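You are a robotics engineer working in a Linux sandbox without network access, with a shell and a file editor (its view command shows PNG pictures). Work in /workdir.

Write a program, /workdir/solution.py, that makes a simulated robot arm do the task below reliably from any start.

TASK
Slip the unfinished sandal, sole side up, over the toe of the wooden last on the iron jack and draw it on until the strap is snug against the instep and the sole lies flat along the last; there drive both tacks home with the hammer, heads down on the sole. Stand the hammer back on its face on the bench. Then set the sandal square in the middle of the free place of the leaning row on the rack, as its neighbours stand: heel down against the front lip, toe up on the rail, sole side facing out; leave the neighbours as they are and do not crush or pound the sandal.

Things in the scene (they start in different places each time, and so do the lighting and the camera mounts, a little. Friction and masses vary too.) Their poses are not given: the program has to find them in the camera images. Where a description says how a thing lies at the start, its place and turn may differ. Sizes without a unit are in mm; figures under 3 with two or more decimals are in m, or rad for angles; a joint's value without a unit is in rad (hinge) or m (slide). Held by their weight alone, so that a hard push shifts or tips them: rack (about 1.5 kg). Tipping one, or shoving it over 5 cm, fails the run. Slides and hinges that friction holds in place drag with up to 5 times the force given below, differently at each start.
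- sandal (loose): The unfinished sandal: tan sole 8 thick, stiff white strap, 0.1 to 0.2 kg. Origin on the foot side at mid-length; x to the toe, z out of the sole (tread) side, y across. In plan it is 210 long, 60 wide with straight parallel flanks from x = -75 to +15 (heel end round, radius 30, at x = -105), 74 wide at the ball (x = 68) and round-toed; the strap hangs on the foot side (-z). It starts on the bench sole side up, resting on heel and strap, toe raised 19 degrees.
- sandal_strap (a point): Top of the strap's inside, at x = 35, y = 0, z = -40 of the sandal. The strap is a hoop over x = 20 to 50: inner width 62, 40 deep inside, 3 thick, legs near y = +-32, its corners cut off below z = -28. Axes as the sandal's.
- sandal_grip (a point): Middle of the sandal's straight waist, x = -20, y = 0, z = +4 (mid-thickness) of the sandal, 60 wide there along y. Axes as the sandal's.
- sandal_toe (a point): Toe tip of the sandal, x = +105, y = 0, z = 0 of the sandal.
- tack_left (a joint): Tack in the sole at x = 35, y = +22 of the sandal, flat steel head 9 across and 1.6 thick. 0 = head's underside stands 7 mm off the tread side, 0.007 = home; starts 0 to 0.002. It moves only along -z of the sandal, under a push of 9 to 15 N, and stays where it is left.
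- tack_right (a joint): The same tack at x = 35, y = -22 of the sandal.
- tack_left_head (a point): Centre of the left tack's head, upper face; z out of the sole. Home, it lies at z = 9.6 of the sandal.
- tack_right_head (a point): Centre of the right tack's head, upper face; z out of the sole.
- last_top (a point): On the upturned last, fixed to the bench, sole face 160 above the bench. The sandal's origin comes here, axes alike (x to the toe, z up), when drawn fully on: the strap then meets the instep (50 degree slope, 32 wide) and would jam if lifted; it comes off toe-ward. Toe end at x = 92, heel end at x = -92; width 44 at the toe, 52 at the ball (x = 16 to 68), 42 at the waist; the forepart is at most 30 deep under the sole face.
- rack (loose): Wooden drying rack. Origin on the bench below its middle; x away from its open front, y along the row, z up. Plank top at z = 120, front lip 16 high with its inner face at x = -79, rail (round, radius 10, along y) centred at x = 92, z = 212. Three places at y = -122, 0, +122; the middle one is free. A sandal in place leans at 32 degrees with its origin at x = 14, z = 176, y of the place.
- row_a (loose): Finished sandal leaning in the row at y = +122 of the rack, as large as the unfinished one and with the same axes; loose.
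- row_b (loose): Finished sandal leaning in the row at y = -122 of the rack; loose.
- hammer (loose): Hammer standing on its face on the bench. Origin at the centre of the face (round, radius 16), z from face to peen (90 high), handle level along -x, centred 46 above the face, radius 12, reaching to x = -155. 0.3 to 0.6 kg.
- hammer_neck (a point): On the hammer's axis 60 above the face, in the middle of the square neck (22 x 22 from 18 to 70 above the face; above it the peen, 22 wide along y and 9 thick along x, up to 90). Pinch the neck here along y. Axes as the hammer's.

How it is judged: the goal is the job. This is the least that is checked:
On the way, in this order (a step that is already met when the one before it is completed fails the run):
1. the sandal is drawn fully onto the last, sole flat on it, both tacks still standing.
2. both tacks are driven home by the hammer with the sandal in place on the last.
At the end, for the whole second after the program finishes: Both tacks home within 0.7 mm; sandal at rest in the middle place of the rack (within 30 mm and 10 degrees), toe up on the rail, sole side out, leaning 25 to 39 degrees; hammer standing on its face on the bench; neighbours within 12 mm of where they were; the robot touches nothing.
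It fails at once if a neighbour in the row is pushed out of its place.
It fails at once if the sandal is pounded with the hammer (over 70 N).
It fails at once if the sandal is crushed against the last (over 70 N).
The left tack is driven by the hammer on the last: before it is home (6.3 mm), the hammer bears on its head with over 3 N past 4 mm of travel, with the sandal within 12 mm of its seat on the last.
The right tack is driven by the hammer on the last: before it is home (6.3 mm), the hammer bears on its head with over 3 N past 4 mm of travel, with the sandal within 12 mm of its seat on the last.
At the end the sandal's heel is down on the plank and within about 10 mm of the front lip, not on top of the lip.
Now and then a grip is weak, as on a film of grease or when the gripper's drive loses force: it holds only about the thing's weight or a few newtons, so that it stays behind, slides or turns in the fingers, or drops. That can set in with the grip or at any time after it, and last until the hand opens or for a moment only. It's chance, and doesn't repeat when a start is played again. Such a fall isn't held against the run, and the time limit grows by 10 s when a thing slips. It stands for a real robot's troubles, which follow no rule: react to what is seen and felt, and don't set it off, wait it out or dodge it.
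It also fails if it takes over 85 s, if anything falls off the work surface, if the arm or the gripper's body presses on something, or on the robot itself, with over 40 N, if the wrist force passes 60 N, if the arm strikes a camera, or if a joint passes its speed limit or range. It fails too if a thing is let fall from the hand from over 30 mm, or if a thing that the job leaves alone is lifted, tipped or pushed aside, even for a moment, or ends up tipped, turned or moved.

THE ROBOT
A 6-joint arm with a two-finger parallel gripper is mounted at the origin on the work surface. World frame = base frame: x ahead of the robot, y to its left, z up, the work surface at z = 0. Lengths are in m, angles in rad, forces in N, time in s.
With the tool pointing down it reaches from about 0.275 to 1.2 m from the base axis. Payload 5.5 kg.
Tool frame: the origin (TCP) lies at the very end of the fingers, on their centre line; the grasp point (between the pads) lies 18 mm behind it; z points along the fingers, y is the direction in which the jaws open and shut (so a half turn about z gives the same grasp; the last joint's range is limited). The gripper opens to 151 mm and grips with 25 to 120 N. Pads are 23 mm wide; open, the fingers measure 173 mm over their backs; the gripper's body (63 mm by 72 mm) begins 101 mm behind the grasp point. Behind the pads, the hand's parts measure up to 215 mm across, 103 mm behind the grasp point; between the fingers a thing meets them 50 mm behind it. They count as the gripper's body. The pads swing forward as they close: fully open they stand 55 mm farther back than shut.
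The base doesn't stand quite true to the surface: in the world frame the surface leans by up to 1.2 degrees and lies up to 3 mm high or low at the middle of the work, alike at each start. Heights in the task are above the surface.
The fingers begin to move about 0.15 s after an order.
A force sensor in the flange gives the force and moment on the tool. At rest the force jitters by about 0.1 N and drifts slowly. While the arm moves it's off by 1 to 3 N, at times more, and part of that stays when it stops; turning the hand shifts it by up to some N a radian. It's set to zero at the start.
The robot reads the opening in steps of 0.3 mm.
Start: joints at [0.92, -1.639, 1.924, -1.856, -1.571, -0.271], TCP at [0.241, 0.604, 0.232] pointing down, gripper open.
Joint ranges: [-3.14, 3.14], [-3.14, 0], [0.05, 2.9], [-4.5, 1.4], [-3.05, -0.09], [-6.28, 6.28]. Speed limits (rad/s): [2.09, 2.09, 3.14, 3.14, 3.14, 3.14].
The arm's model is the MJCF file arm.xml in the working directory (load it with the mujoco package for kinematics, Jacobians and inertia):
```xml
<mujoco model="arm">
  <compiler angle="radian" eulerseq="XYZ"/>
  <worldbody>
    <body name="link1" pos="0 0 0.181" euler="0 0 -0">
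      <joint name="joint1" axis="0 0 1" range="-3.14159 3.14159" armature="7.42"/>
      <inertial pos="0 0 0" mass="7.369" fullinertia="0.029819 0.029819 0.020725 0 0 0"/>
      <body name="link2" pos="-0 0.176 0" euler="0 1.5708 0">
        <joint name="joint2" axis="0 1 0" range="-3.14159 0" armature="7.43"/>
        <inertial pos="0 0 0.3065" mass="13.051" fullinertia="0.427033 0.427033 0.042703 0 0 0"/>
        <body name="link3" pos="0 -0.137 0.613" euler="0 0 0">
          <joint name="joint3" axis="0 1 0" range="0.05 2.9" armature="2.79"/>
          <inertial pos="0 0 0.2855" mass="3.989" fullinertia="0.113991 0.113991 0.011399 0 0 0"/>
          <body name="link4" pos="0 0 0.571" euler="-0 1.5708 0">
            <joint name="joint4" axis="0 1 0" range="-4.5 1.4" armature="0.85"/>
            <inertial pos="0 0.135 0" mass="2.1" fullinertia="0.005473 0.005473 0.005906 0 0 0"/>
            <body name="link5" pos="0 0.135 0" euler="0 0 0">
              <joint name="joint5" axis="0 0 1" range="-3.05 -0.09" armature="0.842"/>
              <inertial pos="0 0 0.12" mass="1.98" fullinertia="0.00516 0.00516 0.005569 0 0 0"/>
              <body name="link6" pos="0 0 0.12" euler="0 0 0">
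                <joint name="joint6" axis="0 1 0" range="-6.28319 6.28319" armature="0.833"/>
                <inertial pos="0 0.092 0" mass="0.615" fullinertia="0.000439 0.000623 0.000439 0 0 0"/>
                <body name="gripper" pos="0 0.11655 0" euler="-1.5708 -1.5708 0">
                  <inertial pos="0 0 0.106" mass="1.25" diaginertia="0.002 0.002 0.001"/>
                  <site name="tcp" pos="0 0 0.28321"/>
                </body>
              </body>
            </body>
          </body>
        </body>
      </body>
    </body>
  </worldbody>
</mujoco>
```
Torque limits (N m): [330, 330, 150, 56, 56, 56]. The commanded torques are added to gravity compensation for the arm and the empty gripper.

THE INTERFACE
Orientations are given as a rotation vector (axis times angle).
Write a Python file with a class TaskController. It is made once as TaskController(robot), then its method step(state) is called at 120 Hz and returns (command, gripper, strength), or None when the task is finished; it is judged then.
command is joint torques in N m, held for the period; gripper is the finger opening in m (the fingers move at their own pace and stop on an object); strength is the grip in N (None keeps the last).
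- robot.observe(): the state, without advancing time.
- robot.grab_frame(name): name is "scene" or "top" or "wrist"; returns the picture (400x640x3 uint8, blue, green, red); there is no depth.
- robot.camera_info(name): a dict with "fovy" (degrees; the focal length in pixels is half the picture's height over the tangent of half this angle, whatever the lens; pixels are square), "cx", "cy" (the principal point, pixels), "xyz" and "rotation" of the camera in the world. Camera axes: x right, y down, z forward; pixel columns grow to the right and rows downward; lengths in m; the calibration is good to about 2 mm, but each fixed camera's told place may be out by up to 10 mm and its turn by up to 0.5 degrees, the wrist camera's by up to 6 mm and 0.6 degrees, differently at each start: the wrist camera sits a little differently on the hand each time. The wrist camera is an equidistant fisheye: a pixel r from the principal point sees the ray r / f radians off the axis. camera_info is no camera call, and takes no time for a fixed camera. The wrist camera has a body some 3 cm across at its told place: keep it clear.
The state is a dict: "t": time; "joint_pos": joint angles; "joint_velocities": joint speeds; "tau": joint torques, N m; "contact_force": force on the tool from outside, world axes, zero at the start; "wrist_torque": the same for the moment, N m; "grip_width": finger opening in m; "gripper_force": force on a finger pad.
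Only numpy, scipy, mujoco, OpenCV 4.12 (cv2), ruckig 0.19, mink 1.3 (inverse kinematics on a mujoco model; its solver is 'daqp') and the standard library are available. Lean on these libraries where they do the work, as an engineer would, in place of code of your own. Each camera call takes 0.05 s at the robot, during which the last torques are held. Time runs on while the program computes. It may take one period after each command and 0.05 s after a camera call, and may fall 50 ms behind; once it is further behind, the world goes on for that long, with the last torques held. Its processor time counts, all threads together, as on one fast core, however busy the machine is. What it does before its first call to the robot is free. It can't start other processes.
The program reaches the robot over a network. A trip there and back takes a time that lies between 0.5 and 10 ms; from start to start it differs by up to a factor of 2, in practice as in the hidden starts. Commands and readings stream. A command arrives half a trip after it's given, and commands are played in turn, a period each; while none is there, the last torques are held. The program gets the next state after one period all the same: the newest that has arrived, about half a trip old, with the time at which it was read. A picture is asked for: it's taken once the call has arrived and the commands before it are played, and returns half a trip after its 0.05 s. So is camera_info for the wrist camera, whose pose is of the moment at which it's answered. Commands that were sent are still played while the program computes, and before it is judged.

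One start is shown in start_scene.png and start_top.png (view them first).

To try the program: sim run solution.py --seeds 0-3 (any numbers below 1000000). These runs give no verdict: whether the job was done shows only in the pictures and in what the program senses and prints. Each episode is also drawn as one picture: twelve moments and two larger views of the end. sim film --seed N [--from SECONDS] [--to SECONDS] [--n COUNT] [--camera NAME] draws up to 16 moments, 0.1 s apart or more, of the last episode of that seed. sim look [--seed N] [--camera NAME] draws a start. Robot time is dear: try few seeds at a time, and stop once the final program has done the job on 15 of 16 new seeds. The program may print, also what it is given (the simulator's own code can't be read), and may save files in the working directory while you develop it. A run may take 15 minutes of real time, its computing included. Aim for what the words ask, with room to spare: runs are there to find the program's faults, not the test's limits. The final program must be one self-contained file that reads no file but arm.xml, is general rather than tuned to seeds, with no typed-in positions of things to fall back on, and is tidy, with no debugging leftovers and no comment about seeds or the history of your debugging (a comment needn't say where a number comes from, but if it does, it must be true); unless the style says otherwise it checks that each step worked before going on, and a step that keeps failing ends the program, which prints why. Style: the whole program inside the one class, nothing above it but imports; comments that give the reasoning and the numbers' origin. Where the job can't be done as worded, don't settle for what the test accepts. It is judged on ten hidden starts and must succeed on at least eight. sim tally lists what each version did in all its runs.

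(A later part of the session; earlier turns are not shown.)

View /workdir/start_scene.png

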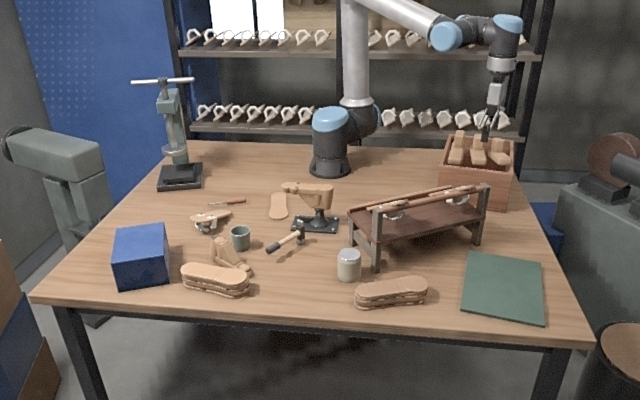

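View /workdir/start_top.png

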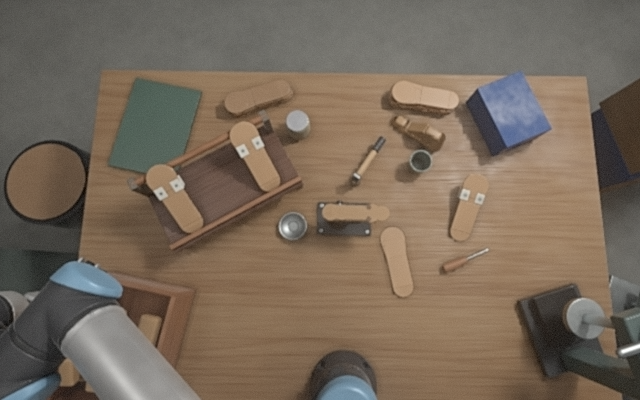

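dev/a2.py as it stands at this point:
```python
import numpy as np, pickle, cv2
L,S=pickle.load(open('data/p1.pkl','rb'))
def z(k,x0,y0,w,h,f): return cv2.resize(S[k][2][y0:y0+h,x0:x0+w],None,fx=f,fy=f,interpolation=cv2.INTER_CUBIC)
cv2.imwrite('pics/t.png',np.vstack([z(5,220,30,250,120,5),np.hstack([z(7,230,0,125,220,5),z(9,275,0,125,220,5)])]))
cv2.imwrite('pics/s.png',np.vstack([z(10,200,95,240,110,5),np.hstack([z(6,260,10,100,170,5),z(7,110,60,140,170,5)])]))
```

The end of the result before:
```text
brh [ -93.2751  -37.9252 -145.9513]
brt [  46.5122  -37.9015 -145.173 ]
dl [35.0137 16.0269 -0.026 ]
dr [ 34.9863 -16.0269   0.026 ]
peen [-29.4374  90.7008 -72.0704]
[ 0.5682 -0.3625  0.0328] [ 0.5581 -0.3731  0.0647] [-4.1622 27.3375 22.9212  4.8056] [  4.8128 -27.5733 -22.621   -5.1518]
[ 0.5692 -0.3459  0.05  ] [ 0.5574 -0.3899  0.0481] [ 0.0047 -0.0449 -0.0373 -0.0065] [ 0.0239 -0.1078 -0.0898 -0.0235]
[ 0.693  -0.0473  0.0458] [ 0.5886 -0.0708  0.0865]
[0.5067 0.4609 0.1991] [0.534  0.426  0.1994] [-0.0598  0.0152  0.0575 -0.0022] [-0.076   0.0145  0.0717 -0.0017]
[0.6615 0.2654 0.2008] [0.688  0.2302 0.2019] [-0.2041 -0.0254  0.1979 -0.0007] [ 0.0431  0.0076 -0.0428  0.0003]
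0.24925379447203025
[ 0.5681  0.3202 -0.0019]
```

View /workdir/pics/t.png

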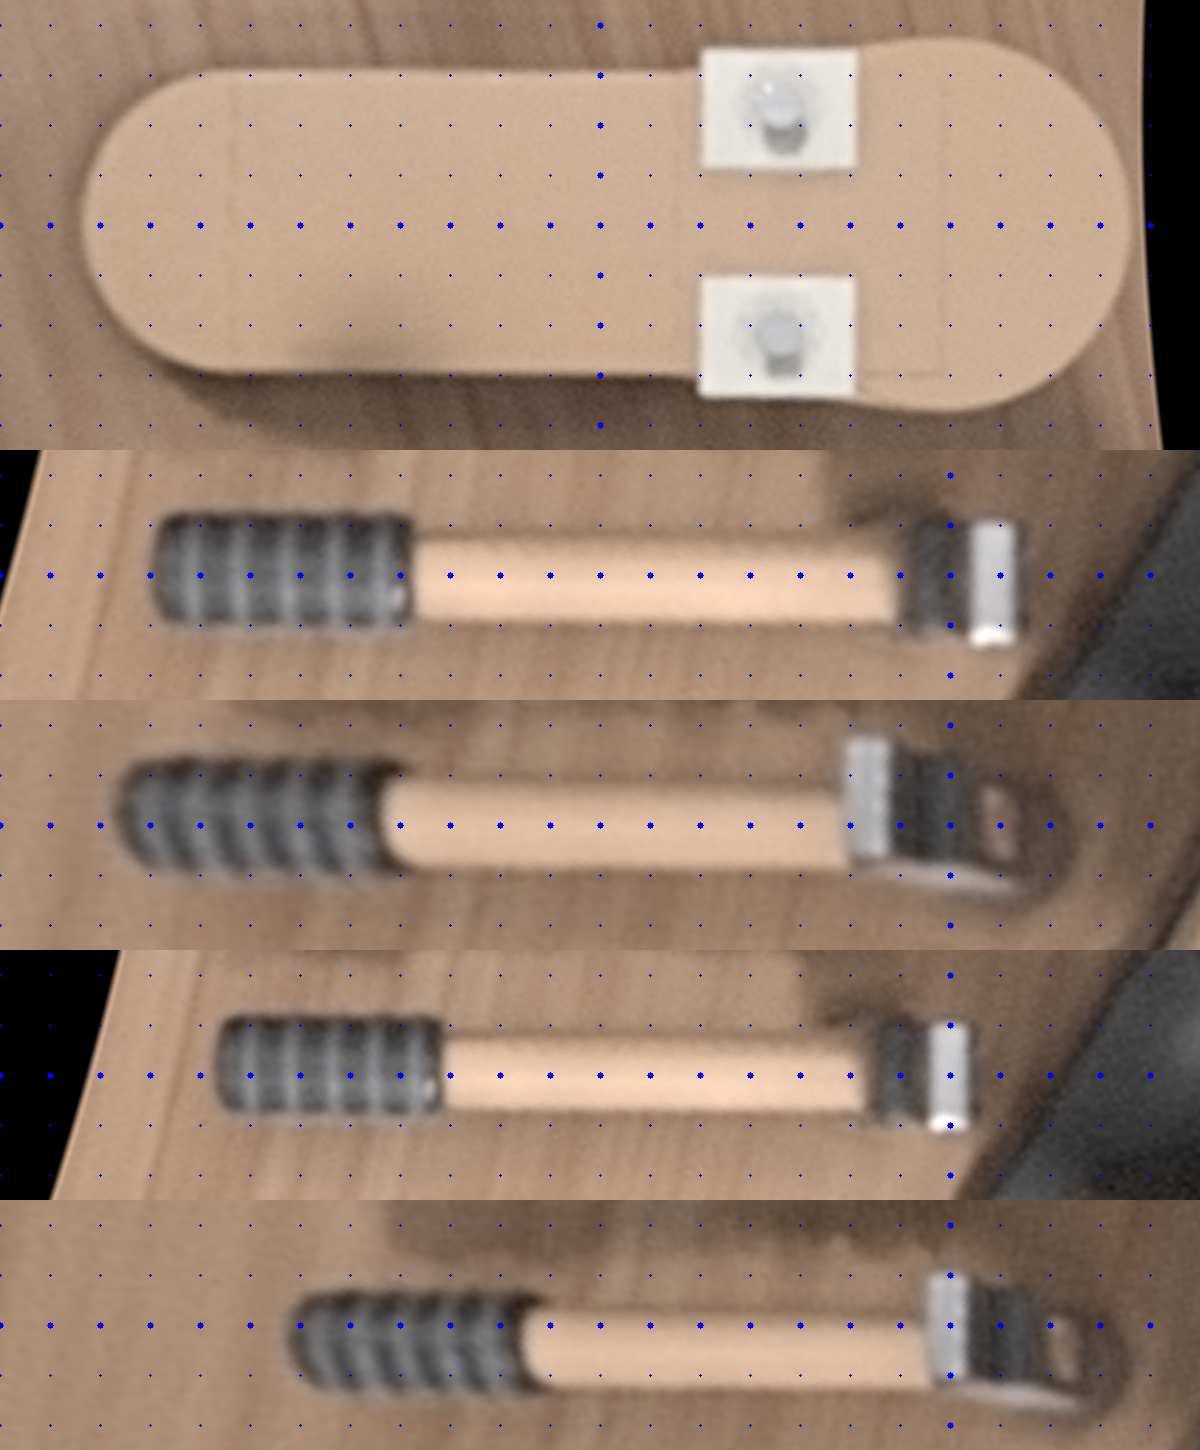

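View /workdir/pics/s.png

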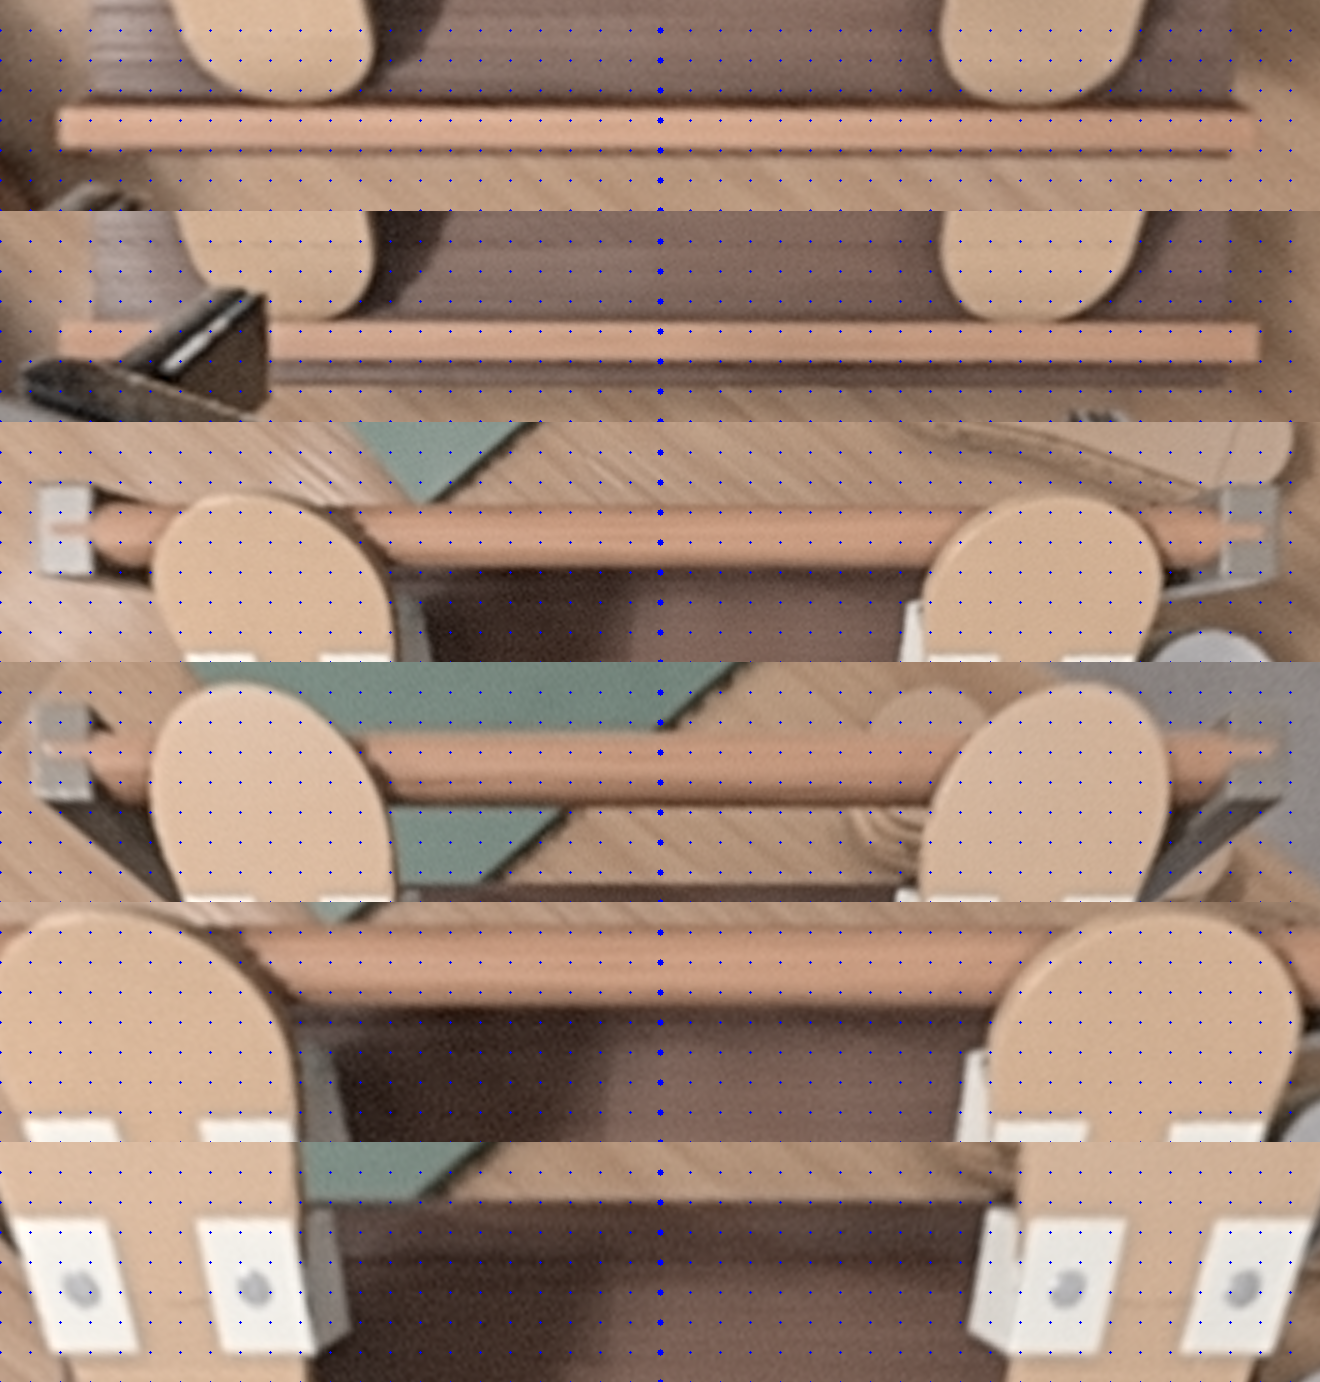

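```bash
cd /workdir; cat > dev/vis.txt <<'E'
    # ------------------------------------------------------------------ geometry

    @staticmethod
    def pose(xyz=(0, 0, 0), yaw=0, pitch=0, roll=0):
        """4x4 pose from a place in m and turns in degrees (a negative pitch raises +x)."""
        pose = np.eye(4)
        pose[:3, :3] = Rotation.from_euler('ZYX', [yaw, pitch, roll], degrees=True).as_matrix()
        pose[:3, 3] = xyz
        return pose

    @staticmethod
    def nudged(pose, step):
        """The pose shifted by step[:3] and turned about its own origin by step[3:], in the parent's axes."""
        moved = pose.copy()
        moved[:3, 3] += step[:3]
        moved[:3, :3] = Rotation.from_rotvec(step[3:]).as_matrix() @ pose[:3, :3]
        return moved

    @staticmethod
    def gap(start, end):
        """The step that nudges start into end."""
        turn = Rotation.from_matrix(end[:3, :3] @ start[:3, :3].T).as_rotvec()
        return np.concatenate([end[:3, 3] - start[:3, 3], turn])

    @staticmethod
    def heading(pose):
        """Direction of the pose's x axis in plan, degrees."""
        return np.degrees(np.arctan2(pose[1, 0], pose[0, 0]))

    # ------------------------------------------------------------------ edge models

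    def build_models(self):
        """Each thing as points on its visible edges, written in mm.

        A row holds: place (3), direction of the edge with the inside on its left (3), radius (of a
        round bar, whose outline depends on the view), and whether the inside is brighter and
        greyer than the outside (+1, -1, or 0 for either). Sizes that the task does not give (tabs,
        studs, jack plate, hammer grip, lip) were measured in wrist-camera pictures.
        """
        def line(a, b, bright, grey=0, radius=0, pitch=6):
            a, b = np.array(a, float), np.array(b, float)
            length = np.linalg.norm(b - a)
            count = max(2, round(length / pitch))
            return [[*(a + (b - a) * (i + .5) / count), *(b - a) / length, radius, bright, grey]
                    for i in range(count)]

        def arc(x, y, z, r, start, end, bright, grey=0, pitch=6):
            count = round(np.radians(end - start) * r / pitch)
            angles = np.radians(start + (end - start) * (np.arange(count) + .5) / count)
            return [[x + r * np.cos(a), y + r * np.sin(a), z, -np.sin(a), np.cos(a), 0, 0, bright, grey]
                    for a in angles]

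        def rectangle(x0, x1, y0, y1, z, bright, grey, pitch=6, inset=2):
            return (line((x0 + inset, y0, z), (x1 - inset, y0, z), bright, grey, 0, pitch)
                    + line((x1, y0 + inset, z), (x1, y1 - inset, z), bright, grey, 0, pitch)
                    + line((x1 - inset, y1, z), (x0 + inset, y1, z), bright, grey, 0, pitch)
                    + line((x0, y1 - inset, z), (x0, y0 + inset, z), bright, grey, 0, pitch))

        def flanks(x0, x1, y, z, bright, grey=0, radius=0, pitch=6):
            return (line((x0, -y, z), (x1, -y, z), bright, grey, radius, pitch)
                    + line((x1, y, z), (x0, y, z), bright, grey, radius, pitch))

        def in_metres(rows):
            return np.array(rows) * [.001, .001, .001, 1, 1, 1, .001, 1, 1]

        def placed(edges, pose):
            return np.c_[edges[:, :3] @ pose[:3, :3].T + pose[:3, 3], edges[:, 3:6] @ pose[:3, :3].T, edges[:, 6:]]

        sandal = in_metres(
            arc(-75, 0, 8, 30, 90, 270, 1, pitch=8) + flanks(-75, 15, 30, 8, 1, pitch=8)
            + arc(68, 0, 8, 37, -100, 100, 1, pitch=8)
            + rectangle(20, 50, 11, 35, 8.5, 1, 1, 4) + rectangle(20, 50, -35, -11, 8.5, 1, 1, 4))
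        last = in_metres(
            arc(35, 16, 0, 7, 0, 360, -1, 1, 3) + arc(35, -16, 0, 7, 0, 360, -1, 1, 3)
            + arc(-68, 0, 0, 22.5, 80, 280, 0) + arc(69, 0, 0, 21, -95, 95, 0) + flanks(-25, 20, 20, 0, 0)
            + rectangle(-104, 60, -49, 49, -151, -1, 1, 9)
            + [p for x in (-93, 47) for y in (-38, 38) for p in arc(x, y, -146, 6.5, 0, 360, 1, 0, 7)])
        hammer = in_metres(
            flanks(-152, -110, 0, 46, -1, 1, 12, 4) + flanks(-100, -20, 0, 46, 1, 0, 9.5, 8)
            + line((-107, -7, 55), (-107, 7, 55), -1, 1, pitch=3) + line((-157, 7, 50), (-157, -7, 50), -1, 1, pitch=3)
            + rectangle(-4.5, 4.5, -11, 11, 90, 0, 1, 3, 1) + flanks(-11, -5, 11, 70, -1, 1, pitch=3))
        rack = in_metres(
            line((-79, -80, 136), (-79, 80, 136), 1, pitch=8) + line((-92, 190, 136), (-92, -190, 136), 0, pitch=16)
            + line((92, 75, 212), (92, -75, 212), 0, 0, 10, 10) + line((92, -75, 212), (92, 75, 212), 0, 0, 10, 10))
        row = [placed(sandal, self.pose((.014, y, .176), pitch=-32)) for y in (-.122, .122)]
        return {'sandal': sandal, 'last': last, 'hammer': hammer, 'rack': rack, 'row': np.vstack([rack, *row])}

    # ------------------------------------------------------------------ vision

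    def make_shot(self, picture, info, hand=None, opening=0):
        """A picture as brightness and greyness maps, with its lens. Wrist shots carry the hand's pose."""
        colour = cv2.GaussianBlur(picture.astype(np.float32), (0, 0), .7)
        total = colour[..., 0] + colour[..., 1] + colour[..., 2]
        maps = cv2.merge([total / np.median(total[::8, ::8]), (colour[..., 0] - colour[..., 2]) / (total + 30)])
        shot = SimpleNamespace(maps=maps, hand=hand, fixed=self.camera_pose(info), centre=np.array([info['cx'], info['cy']]),
                               focal=len(picture) / 2 / np.tan(np.radians(info['fovy']) / 2))
        if hand is not None:
            # The hand fills the picture below the fingertips, but for the gap between the pads.
            tips = np.array([[.0115, side * opening / 2, -self.setback(opening)] for side in (-1, 1)])
            (left, row), (right, _) = self.project(shot, tips @ hand[:3, :3].T + hand[:3, 3])
            row = int(row) - 8
            maps[row:, :int(left) + 12] = maps[row:, int(right) - 12:] = maps[row + 50:] = np.nan
        return shot

    @staticmethod
    def setback(opening):
        """How far the fingertips stand behind the TCP: they swing on 80 mm links (55 mm at full opening)."""
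        return .08 - np.sqrt(.08 ** 2 - (opening / 2) ** 2)

    def camera_pose(self, info):
        return self.nudged(np.eye(4), np.r_[info['xyz'], info['rotation']])

    def eye(self, shot):
        return shot.fixed if shot.hand is None else shot.hand @ self.mount

    def project(self, shot, points):
        eye = self.eye(shot)
        ray = (points - eye[:3, 3]) @ eye[:3, :3]
        if shot.hand is None:
            scale = 1 / ray[..., 2]
        else:
            off_axis = np.hypot(ray[..., 0], ray[..., 1]) + 1e-9
            scale = np.arctan2(off_axis, ray[..., 2]) / off_axis
        return shot.centre + shot.focal * scale[..., None] * ray[..., :2]

    @staticmethod
    def sample(maps, pixels):
        return cv2.remap(maps, pixels.astype(np.float32), None, cv2.INTER_LINEAR,
                         borderMode=cv2.BORDER_CONSTANT, borderValue=(np.nan,) * 4)

    def search(self, shot, name, guess, span, cell, turns):
        """Best place of a model over level shifts of +-span (x, y) and the given turns about the vertical.

        The picture is redrawn in plan at each height of the model; the score is the mean agreement of
        the picture's gradients with the model's edges. Gradients saturate, so that one strong edge of
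        something else counts no more than a faint right one. Returns the pose and the score.
        """
        edges = self.models[name]
        points = edges[:, :3] @ guess[:3, :3].T
        along = edges[:, 3:6] @ guess[:3, :3].T
        inward = np.c_[-along[:, 1], along[:, 0]]
        inward /= np.linalg.norm(inward, axis=1, keepdims=True) + 1e-9
        plan = points[:, :2] - inward * edges[:, 6:7]
        layers = np.round(points[:, 2] / .012).astype(int)
        margin = int(np.linalg.norm(plan, axis=1).max() / cell) + 2
        nx, ny = (int(s / cell) for s in span)
        grid = np.mgrid[-nx - margin:nx + margin + 1, -ny - margin:ny + margin + 1].transpose(1, 2, 0) * cell
        slopes = {}
        for layer in set(layers):
            height = np.full(grid.shape[:2] + (1,), points[layers == layer, 2].mean())
            maps = self.sample(shot.maps, self.project(shot, np.dstack([grid, height]) + guess[:3, 3]))
            maps = cv2.GaussianBlur(maps, (5, 5), .8)
            dx, dy = (cv2.Sobel(maps, -1, *order, scale=1 / 8) for order in ((0, 1), (1, 0)))
            size = np.sqrt(dx * dx + dy * dy + np.float32([.04, .012]) ** 2)
            slopes[layer] = np.nan_to_num(dx / size), np.nan_to_num(dy / size)

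        @functools.cache
        def agreement(layer, sector, bright, grey):
            angle = sector * np.pi / 8
            slope = slopes[layer][0] * np.float32(np.cos(angle)) + slopes[layer][1] * np.float32(np.sin(angle))
            by_brightness = bright * slope[..., 0] if bright else abs(slope[..., 0])
            return (by_brightness + grey * slope[..., 1]) / (1 + abs(grey))

        best, found = -np.inf, guess
        kinds = edges[:, 7:].astype(int).tolist()
        for turn in np.radians(turns):
            spin = np.array([[np.cos(turn), np.sin(turn)], [-np.sin(turn), np.cos(turn)]])
            cells = (np.round(plan @ spin / cell).astype(int) + margin).tolist()
            sectors = np.round((np.arctan2(inward[:, 1], inward[:, 0]) + turn) * 8 / np.pi).astype(int) % 16
            score = np.zeros((2 * nx + 1, 2 * ny + 1), np.float32)
            for (i, j), layer, sector, kind in zip(cells, layers.tolist(), sectors.tolist(), kinds):
                score += agreement(layer, sector, *kind)[i:i + 2 * nx + 1, j:j + 2 * ny + 1]
            if score.max() > best:
                best = score.max()
                i, j = np.unravel_index(score.argmax(), score.shape)
                found = self.nudged(guess, np.array([(i - nx) * cell, (j - ny) * cell, 0, 0, 0, turn]))
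        return found, best / len(edges)

    def match_edges(self, shot, name, pose, reach):
        """Look up to `reach` pixels either side of each model edge for the picture's edge.

        Returns, for the points in view: their world places, the pixels they move per metre (a
        vector), how many pixels outward the picture's edge lies, and its weight (0 if there is none).
        """
        edges = self.models[name]
        camera = self.eye(shot)[:3, 3]
        if name == 'last':
            # The wooden body hides part of the jack's plate: drop what is seen through it.
            local = (camera - pose[:3, 3]) @ pose[:3, :3]
            hidden = np.zeros(len(edges), bool)
            for z in (0, -.03, -.06, -.09):
                cut = edges[:, :3] + (local - edges[:, :3]) * ((z - edges[:, 2]) / (local[2] - edges[:, 2]))[:, None]
                hidden |= (abs(cut[:, 1]) < .029) & (cut[:, 0] > -.096) & (cut[:, 0] < .096 + z)
            edges = edges[~hidden | (edges[:, 2] > -.1)]
        points = edges[:, :3] @ pose[:3, :3].T + pose[:3, 3]
        along = edges[:, 3:6] @ pose[:3, :3].T
        outward = np.cross(points - camera, along)
        outward /= np.linalg.norm(outward, axis=1, keepdims=True)
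        points = points + outward * edges[:, 6:7]
        pixel, ahead, aside = self.project(shot, np.array([points, points + 1e-4 * along, points + 1e-4 * outward]))
        normal = (ahead - pixel)[:, ::-1] * [-1, 1]
        normal /= np.linalg.norm(normal, axis=1, keepdims=True)
        gain = np.sum((aside - pixel) * normal, axis=1) / 1e-4
        normal *= np.sign(gain)[:, None]
        offsets = np.arange(-reach - 1, reach + 1.1, .5)
        profile = self.sample(shot.maps, pixel[:, None] + offsets[:, None] * normal[:, None])[..., 0]
        seen = np.isfinite(profile).all(axis=1)
        fall = np.nan_to_num(profile[:, :-2] - profile[:, 2:])
        fall = np.where(edges[:, 7:8] == 0, abs(fall), edges[:, 7:8] * fall)
        before, here, after, offsets = fall[:, :-2], fall[:, 1:-1], fall[:, 2:], offsets[2:-2]
        merit = np.where((here >= before) & (here > after), here.clip(0, .12), 0) / (1 + (offsets / reach) ** 2)
        pick = np.arange(len(edges)), merit.argmax(axis=1)
        bend = np.minimum(before[pick] - 2 * here[pick] + after[pick], -1e-6)
        miss = offsets[pick[1]] + (.25 * (before[pick] - after[pick]) / bend).clip(-.25, .25)
        weight = (merit[pick] / .06).clip(0, 1) * (merit[pick] > .012)
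        return points[seen], (outward * abs(gain)[:, None])[seen], miss[seen], weight[seen]

    def fit(self, shots, name, pose, spread, calibrate=False, reaches=(5, 5, 3, 3, 2, 2, 2)):
        """Refine a pose on the edges in wrist shots (Gauss-Newton, Cauchy weights).

        spread: how far the pose may stray from the guess, (mm, mm, mm, deg, deg, deg) in its own axes.
        With calibrate, the camera's seat on the hand is refined as well.
        Returns the pose and the share of the points in view that lie on an edge.
        """
        guess = pose
        units = np.repeat([.001, np.pi / 180], 3)
        own_axes = np.kron(np.eye(2), guess[:3, :3].T) / (units * spread)[:, None]
        mount_axes = np.diag(1 / (units * ([4, 4, 4, .4, .4, .4] if calibrate else 1e-4)))
        for reach in reaches:
            rows = [block_diag(own_axes, mount_axes)]
            wanted = [rows[0] @ np.r_[self.gap(pose, guess), self.gap(self.mount, self.told_mount if calibrate else self.mount)]]
            on_edge = []
            for shot in shots:
                points, gain, miss, weight = self.match_edges(shot, name, pose, reach)
                axes = shot.hand[:3, :3]
                jacobian = np.c_[gain, np.cross(points - pose[:3, 3], gain),
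                                 -gain @ axes, -np.cross(points - self.eye(shot)[:3, 3], gain) @ axes]
                trust = np.sqrt(weight / (1 + (miss / (.3 * reach)) ** 2))
                rows.append(jacobian * trust[:, None])
                wanted.append(miss * trust)
                on_edge.extend((abs(miss) < 1) & (weight > 0))
            step = np.linalg.lstsq(np.vstack(rows), np.concatenate(wanted), rcond=None)[0]
            pose = self.nudged(pose, step[:6])
            self.mount = self.nudged(self.mount, step[6:])
        return pose, sum(on_edge) / max(len(on_edge), 20)
E
cat > dev/head.txt <<'E'
import functools
from types import SimpleNamespace

import cv2
import mujoco
import numpy as np
from scipy.linalg import block_diag
from scipy.spatial.transform import Rotation


class TaskController:
E
cat > dev/lib.py <<'E'
import pickle,time
exec(open('/workdir/dev/head.txt').read()+open('/workdir/dev/vis.txt').read())
np.set_printoptions(precision=4,suppress=True,linewidth=200)
def draw(C,shot,im,items,f=2):
    im=cv2.resize(im,None,fx=f,fy=f,interpolation=cv2.INTER_CUBIC)
    for name,T in items:
        e=C.models[name]; P=e[:,:3]@T[:3,:3].T+T[:3,3]; o=np.cross(P-C.eye(shot)[:3,3],e[:,3:6]@T[:3,:3].T); P=P+o/np.linalg.norm(o,axis=1,keepdims=True)*e[:,6:7]
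        for u in C.project(shot,P): cv2.circle(im,tuple(np.round(((u+.5)*f-.5)*16).astype(int).tolist()),14,(0,255,0),-1,cv2.LINE_AA,4)
    return im
def show(T): return np.r_[T[:3,3]*1e3,Rotation.from_matrix(T[:3,:3]).as_euler('ZYX',degrees=True)].round(2)
E
cat > dev/a4.py <<'E'
exec(open('dev/lib.py').read())
cv2.setNumThreads(1)
L,S=pickle.load(open('data/p1.pkl','rb'))
C=TaskController(); C.models=C.build_models(); print({k:len(v) for k,v in C.models.items()})
def H(k): T=np.eye(4); T[:3,3],T[:3,:3]=S[k][4]; return T
C.mount=C.told_mount=np.linalg.inv(H(2))@C.camera_pose(S[2][3])
G={'row':C.pose((.55,0,0)),'last':C.pose((.55,0,.16)),'hammer':C.pose((.55,0,0)),'sandal':C.pose((.55,0,.034),pitch=-19)}
out=[]
for im in [S[0][2]]+[cv2.imread(f) for f in ('start_top.png','pics/look_1.png','pics/look_2.png','pics/look_3.png')]:
    sh=C.make_shot(im,S[0][3]); it=[]
    for n,g in G.items():
        t=time.time(); T,s=C.search(sh,n,g,(.28,.55),.004,np.arange(0,360,4)); print(n,show(T),round(s,2),round(time.time()-t,2)); it.append((n,T))
        if n=='row':
            cv2.fillConvexPoly(sh.maps,C.project(sh,np.array([[x,y,.18,1] for x,y in((-.09,-.18),(.11,-.18),(.11,.18),(-.09,.18))])@T[:3].T).astype(np.int32),(np.nan,np.nan))
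    if not out: first=dict(it)
    out.append(draw(C,sh,im,it)[120:620,200:1100])
cv2.imwrite('pics/t.png',np.vstack([np.hstack(out[:2]),np.hstack(out[2:4]),np.hstack([out[4],out[4]*0])]))
W={k:C.make_shot(S[k][2],S[k][3],H(k),S[k][5]) for k in range(3,13)}
out=[]
for n,ks in (('last',[5,7,9,8]),('row',[3,4]),('hammer',[6,7]),('sandal',[10,11])):
    t=time.time(); T,s=C.search(W[ks[0]],n,first[n],(.03,.03),.002,np.arange(-10,11,2)); print(n,show(T),s,time.time()-t)
    for i in range(len(ks)):
        t=time.time(); T,q=C.fit([W[k] for k in ks[:i+1]],n,T,[20,20,5,2,2,10],n=='last',(8,5,5,3,3,2,2,2)); print('  ',show(T),q,C.gap(C.told_mount,C.mount),time.time()-t)
    out+=[draw(C,W[k],S[k][2],[(n,T)])[:520,200:1100] for k in ks[:2]]
cv2.imwrite('pics/s.png',np.vstack([np.hstack(out[i:i+2]) for i in range(0,8,2)]))
E
OMP_NUM_THREADS=1 python3 dev/a4.py
```

View /workdir/pics/t.png

View /workdir/pics/s.png

```text
{'sandal': 94, 'last': 151, 'hammer': 72, 'rack': 74, 'row': 262}
row [578. 324.   0.  40.   0.   0.] 0.79 0.35
last [ 498.  -64.  160. -112.    0.    0.] 0.48 0.12
hammer [ 594.  -72.    0. -168.    0.    0.] 0.74 0.08
sandal [ 538. -356.   34.  -16.  -19.   -0.] 0.91 0.1
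row [574. 316.   0.  28.   0.   0.] 0.74 0.3
last [498. -40. 160. -92.   0.   0.] 0.48 0.12
hammer [610. -52.   0. 144.   0.   0.] 0.74 0.08
sandal [ 526. -384.   34.  -16.  -19.   -0.] 0.71 0.1
row [506. 360.   0.  36.   0.   0.] 0.71 0.28
last [494. -92. 160. -68.   0.   0.] 0.6 0.12
hammer [ 662.  -52.    0. -172.    0.    0.] 0.76 0.08
sandal [ 510. -324.   34.  -36.  -19.    0.] 0.9 0.1
row [546. 332.   0.  40.   0.   0.] 0.73 0.29
last [518. -24. 160. -92.   0.   0.] 0.45 0.12
hammer [ 658.  -12.    0. -168.    0.    0.] 0.7 0.07
sandal [ 410. -292.   34.    4.  -19.    0.] 0.88 0.1
row [534. 284.   0.  40.   0.   0.] 0.64 0.32
last [ 526.  -76.  160. -100.    0.    0.] 0.43 0.13
hammer [ 646.  -24.    0. -172.    0.    0.] 0.73 0.08
sandal [ 554. -340.   34.  -12.  -19.   -0.] 0.87 0.1
last [ 490.  -66.  160. -108.    0.    0.] 0.5216361 0.01013326644897461
   [ 487.67  -68.76  158.27 -108.9     2.09    0.67] 0.865979381443299 [ 0.0001 -0.0001 -0.0011 -0.0014 -0.0003 -0.    ] 0.006148099899291992
   [ 491.49  -70.27  157.4  -108.8     1.71    0.81] 0.7864583333333334 [ 0.0038 -0.0009 -0.0006 -0.0048  0.0012  0.    ] 0.007419109344482422
   [ 491.42  -70.03  155.05 -108.9     1.21    0.99] 0.7597402597402597 [ 0.0028  0.0002  0.0022 -0.0007  0.0049  0.0038] 0.009613752365112305
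   [ 491.49  -70.08  155.92 -109.21    1.18    0.94] 0.6940298507462687 [ 0.003  -0.0001  0.001  -0.0014  0.0045  0.0062] 0.01244664192199707
row [568. 324.   0.  38.   0.   0.] 0.7465433 0.042269229888916016
   [574.38 327.73   3.28  37.88  -2.59  -0.24] 0.7992277992277992 [ 0.003  -0.0001  0.001  -0.0014  0.0045  0.0062] 0.006127357482910156
   [574.62 325.62   2.78  37.91  -2.44  -1.07] 0.6521739130434783 [ 0.003  -0.0001  0.001  -0.0014  0.0045  0.0062] 0.008816242218017578
hammer [ 588.  -68.    0. -168.    0.    0.] 0.8224463 0.011161565780639648
   [ 589.66  -70.18   -1.9  -167.93    0.69    0.12] 0.6388888888888888 [ 0.003  -0.0001  0.001  -0.0014  0.0045  0.0062] 0.004257917404174805
   [ 589.19  -69.6    -0.21 -168.51    0.36   -0.49] 0.4861111111111111 [ 0.003  -0.0001  0.001  -0.0014  0.0045  0.0062] 0.0057485103607177734
sandal [ 536. -360.   34.  -16.  -19.   -0.] 0.901826 0.00973820686340332
   [ 534.93 -360.1    31.21  -15.67  -20.47    0.01] 1.0 [ 0.003  -0.0001  0.001  -0.0014  0.0045  0.0062] 0.004439115524291992
   [ 534.81 -359.72   30.46  -15.65  -19.93    0.62] 0.9946236559139785 [ 0.003  -0.0001  0.001  -0.0014  0.0045  0.0062] 0.006239414215087891
```

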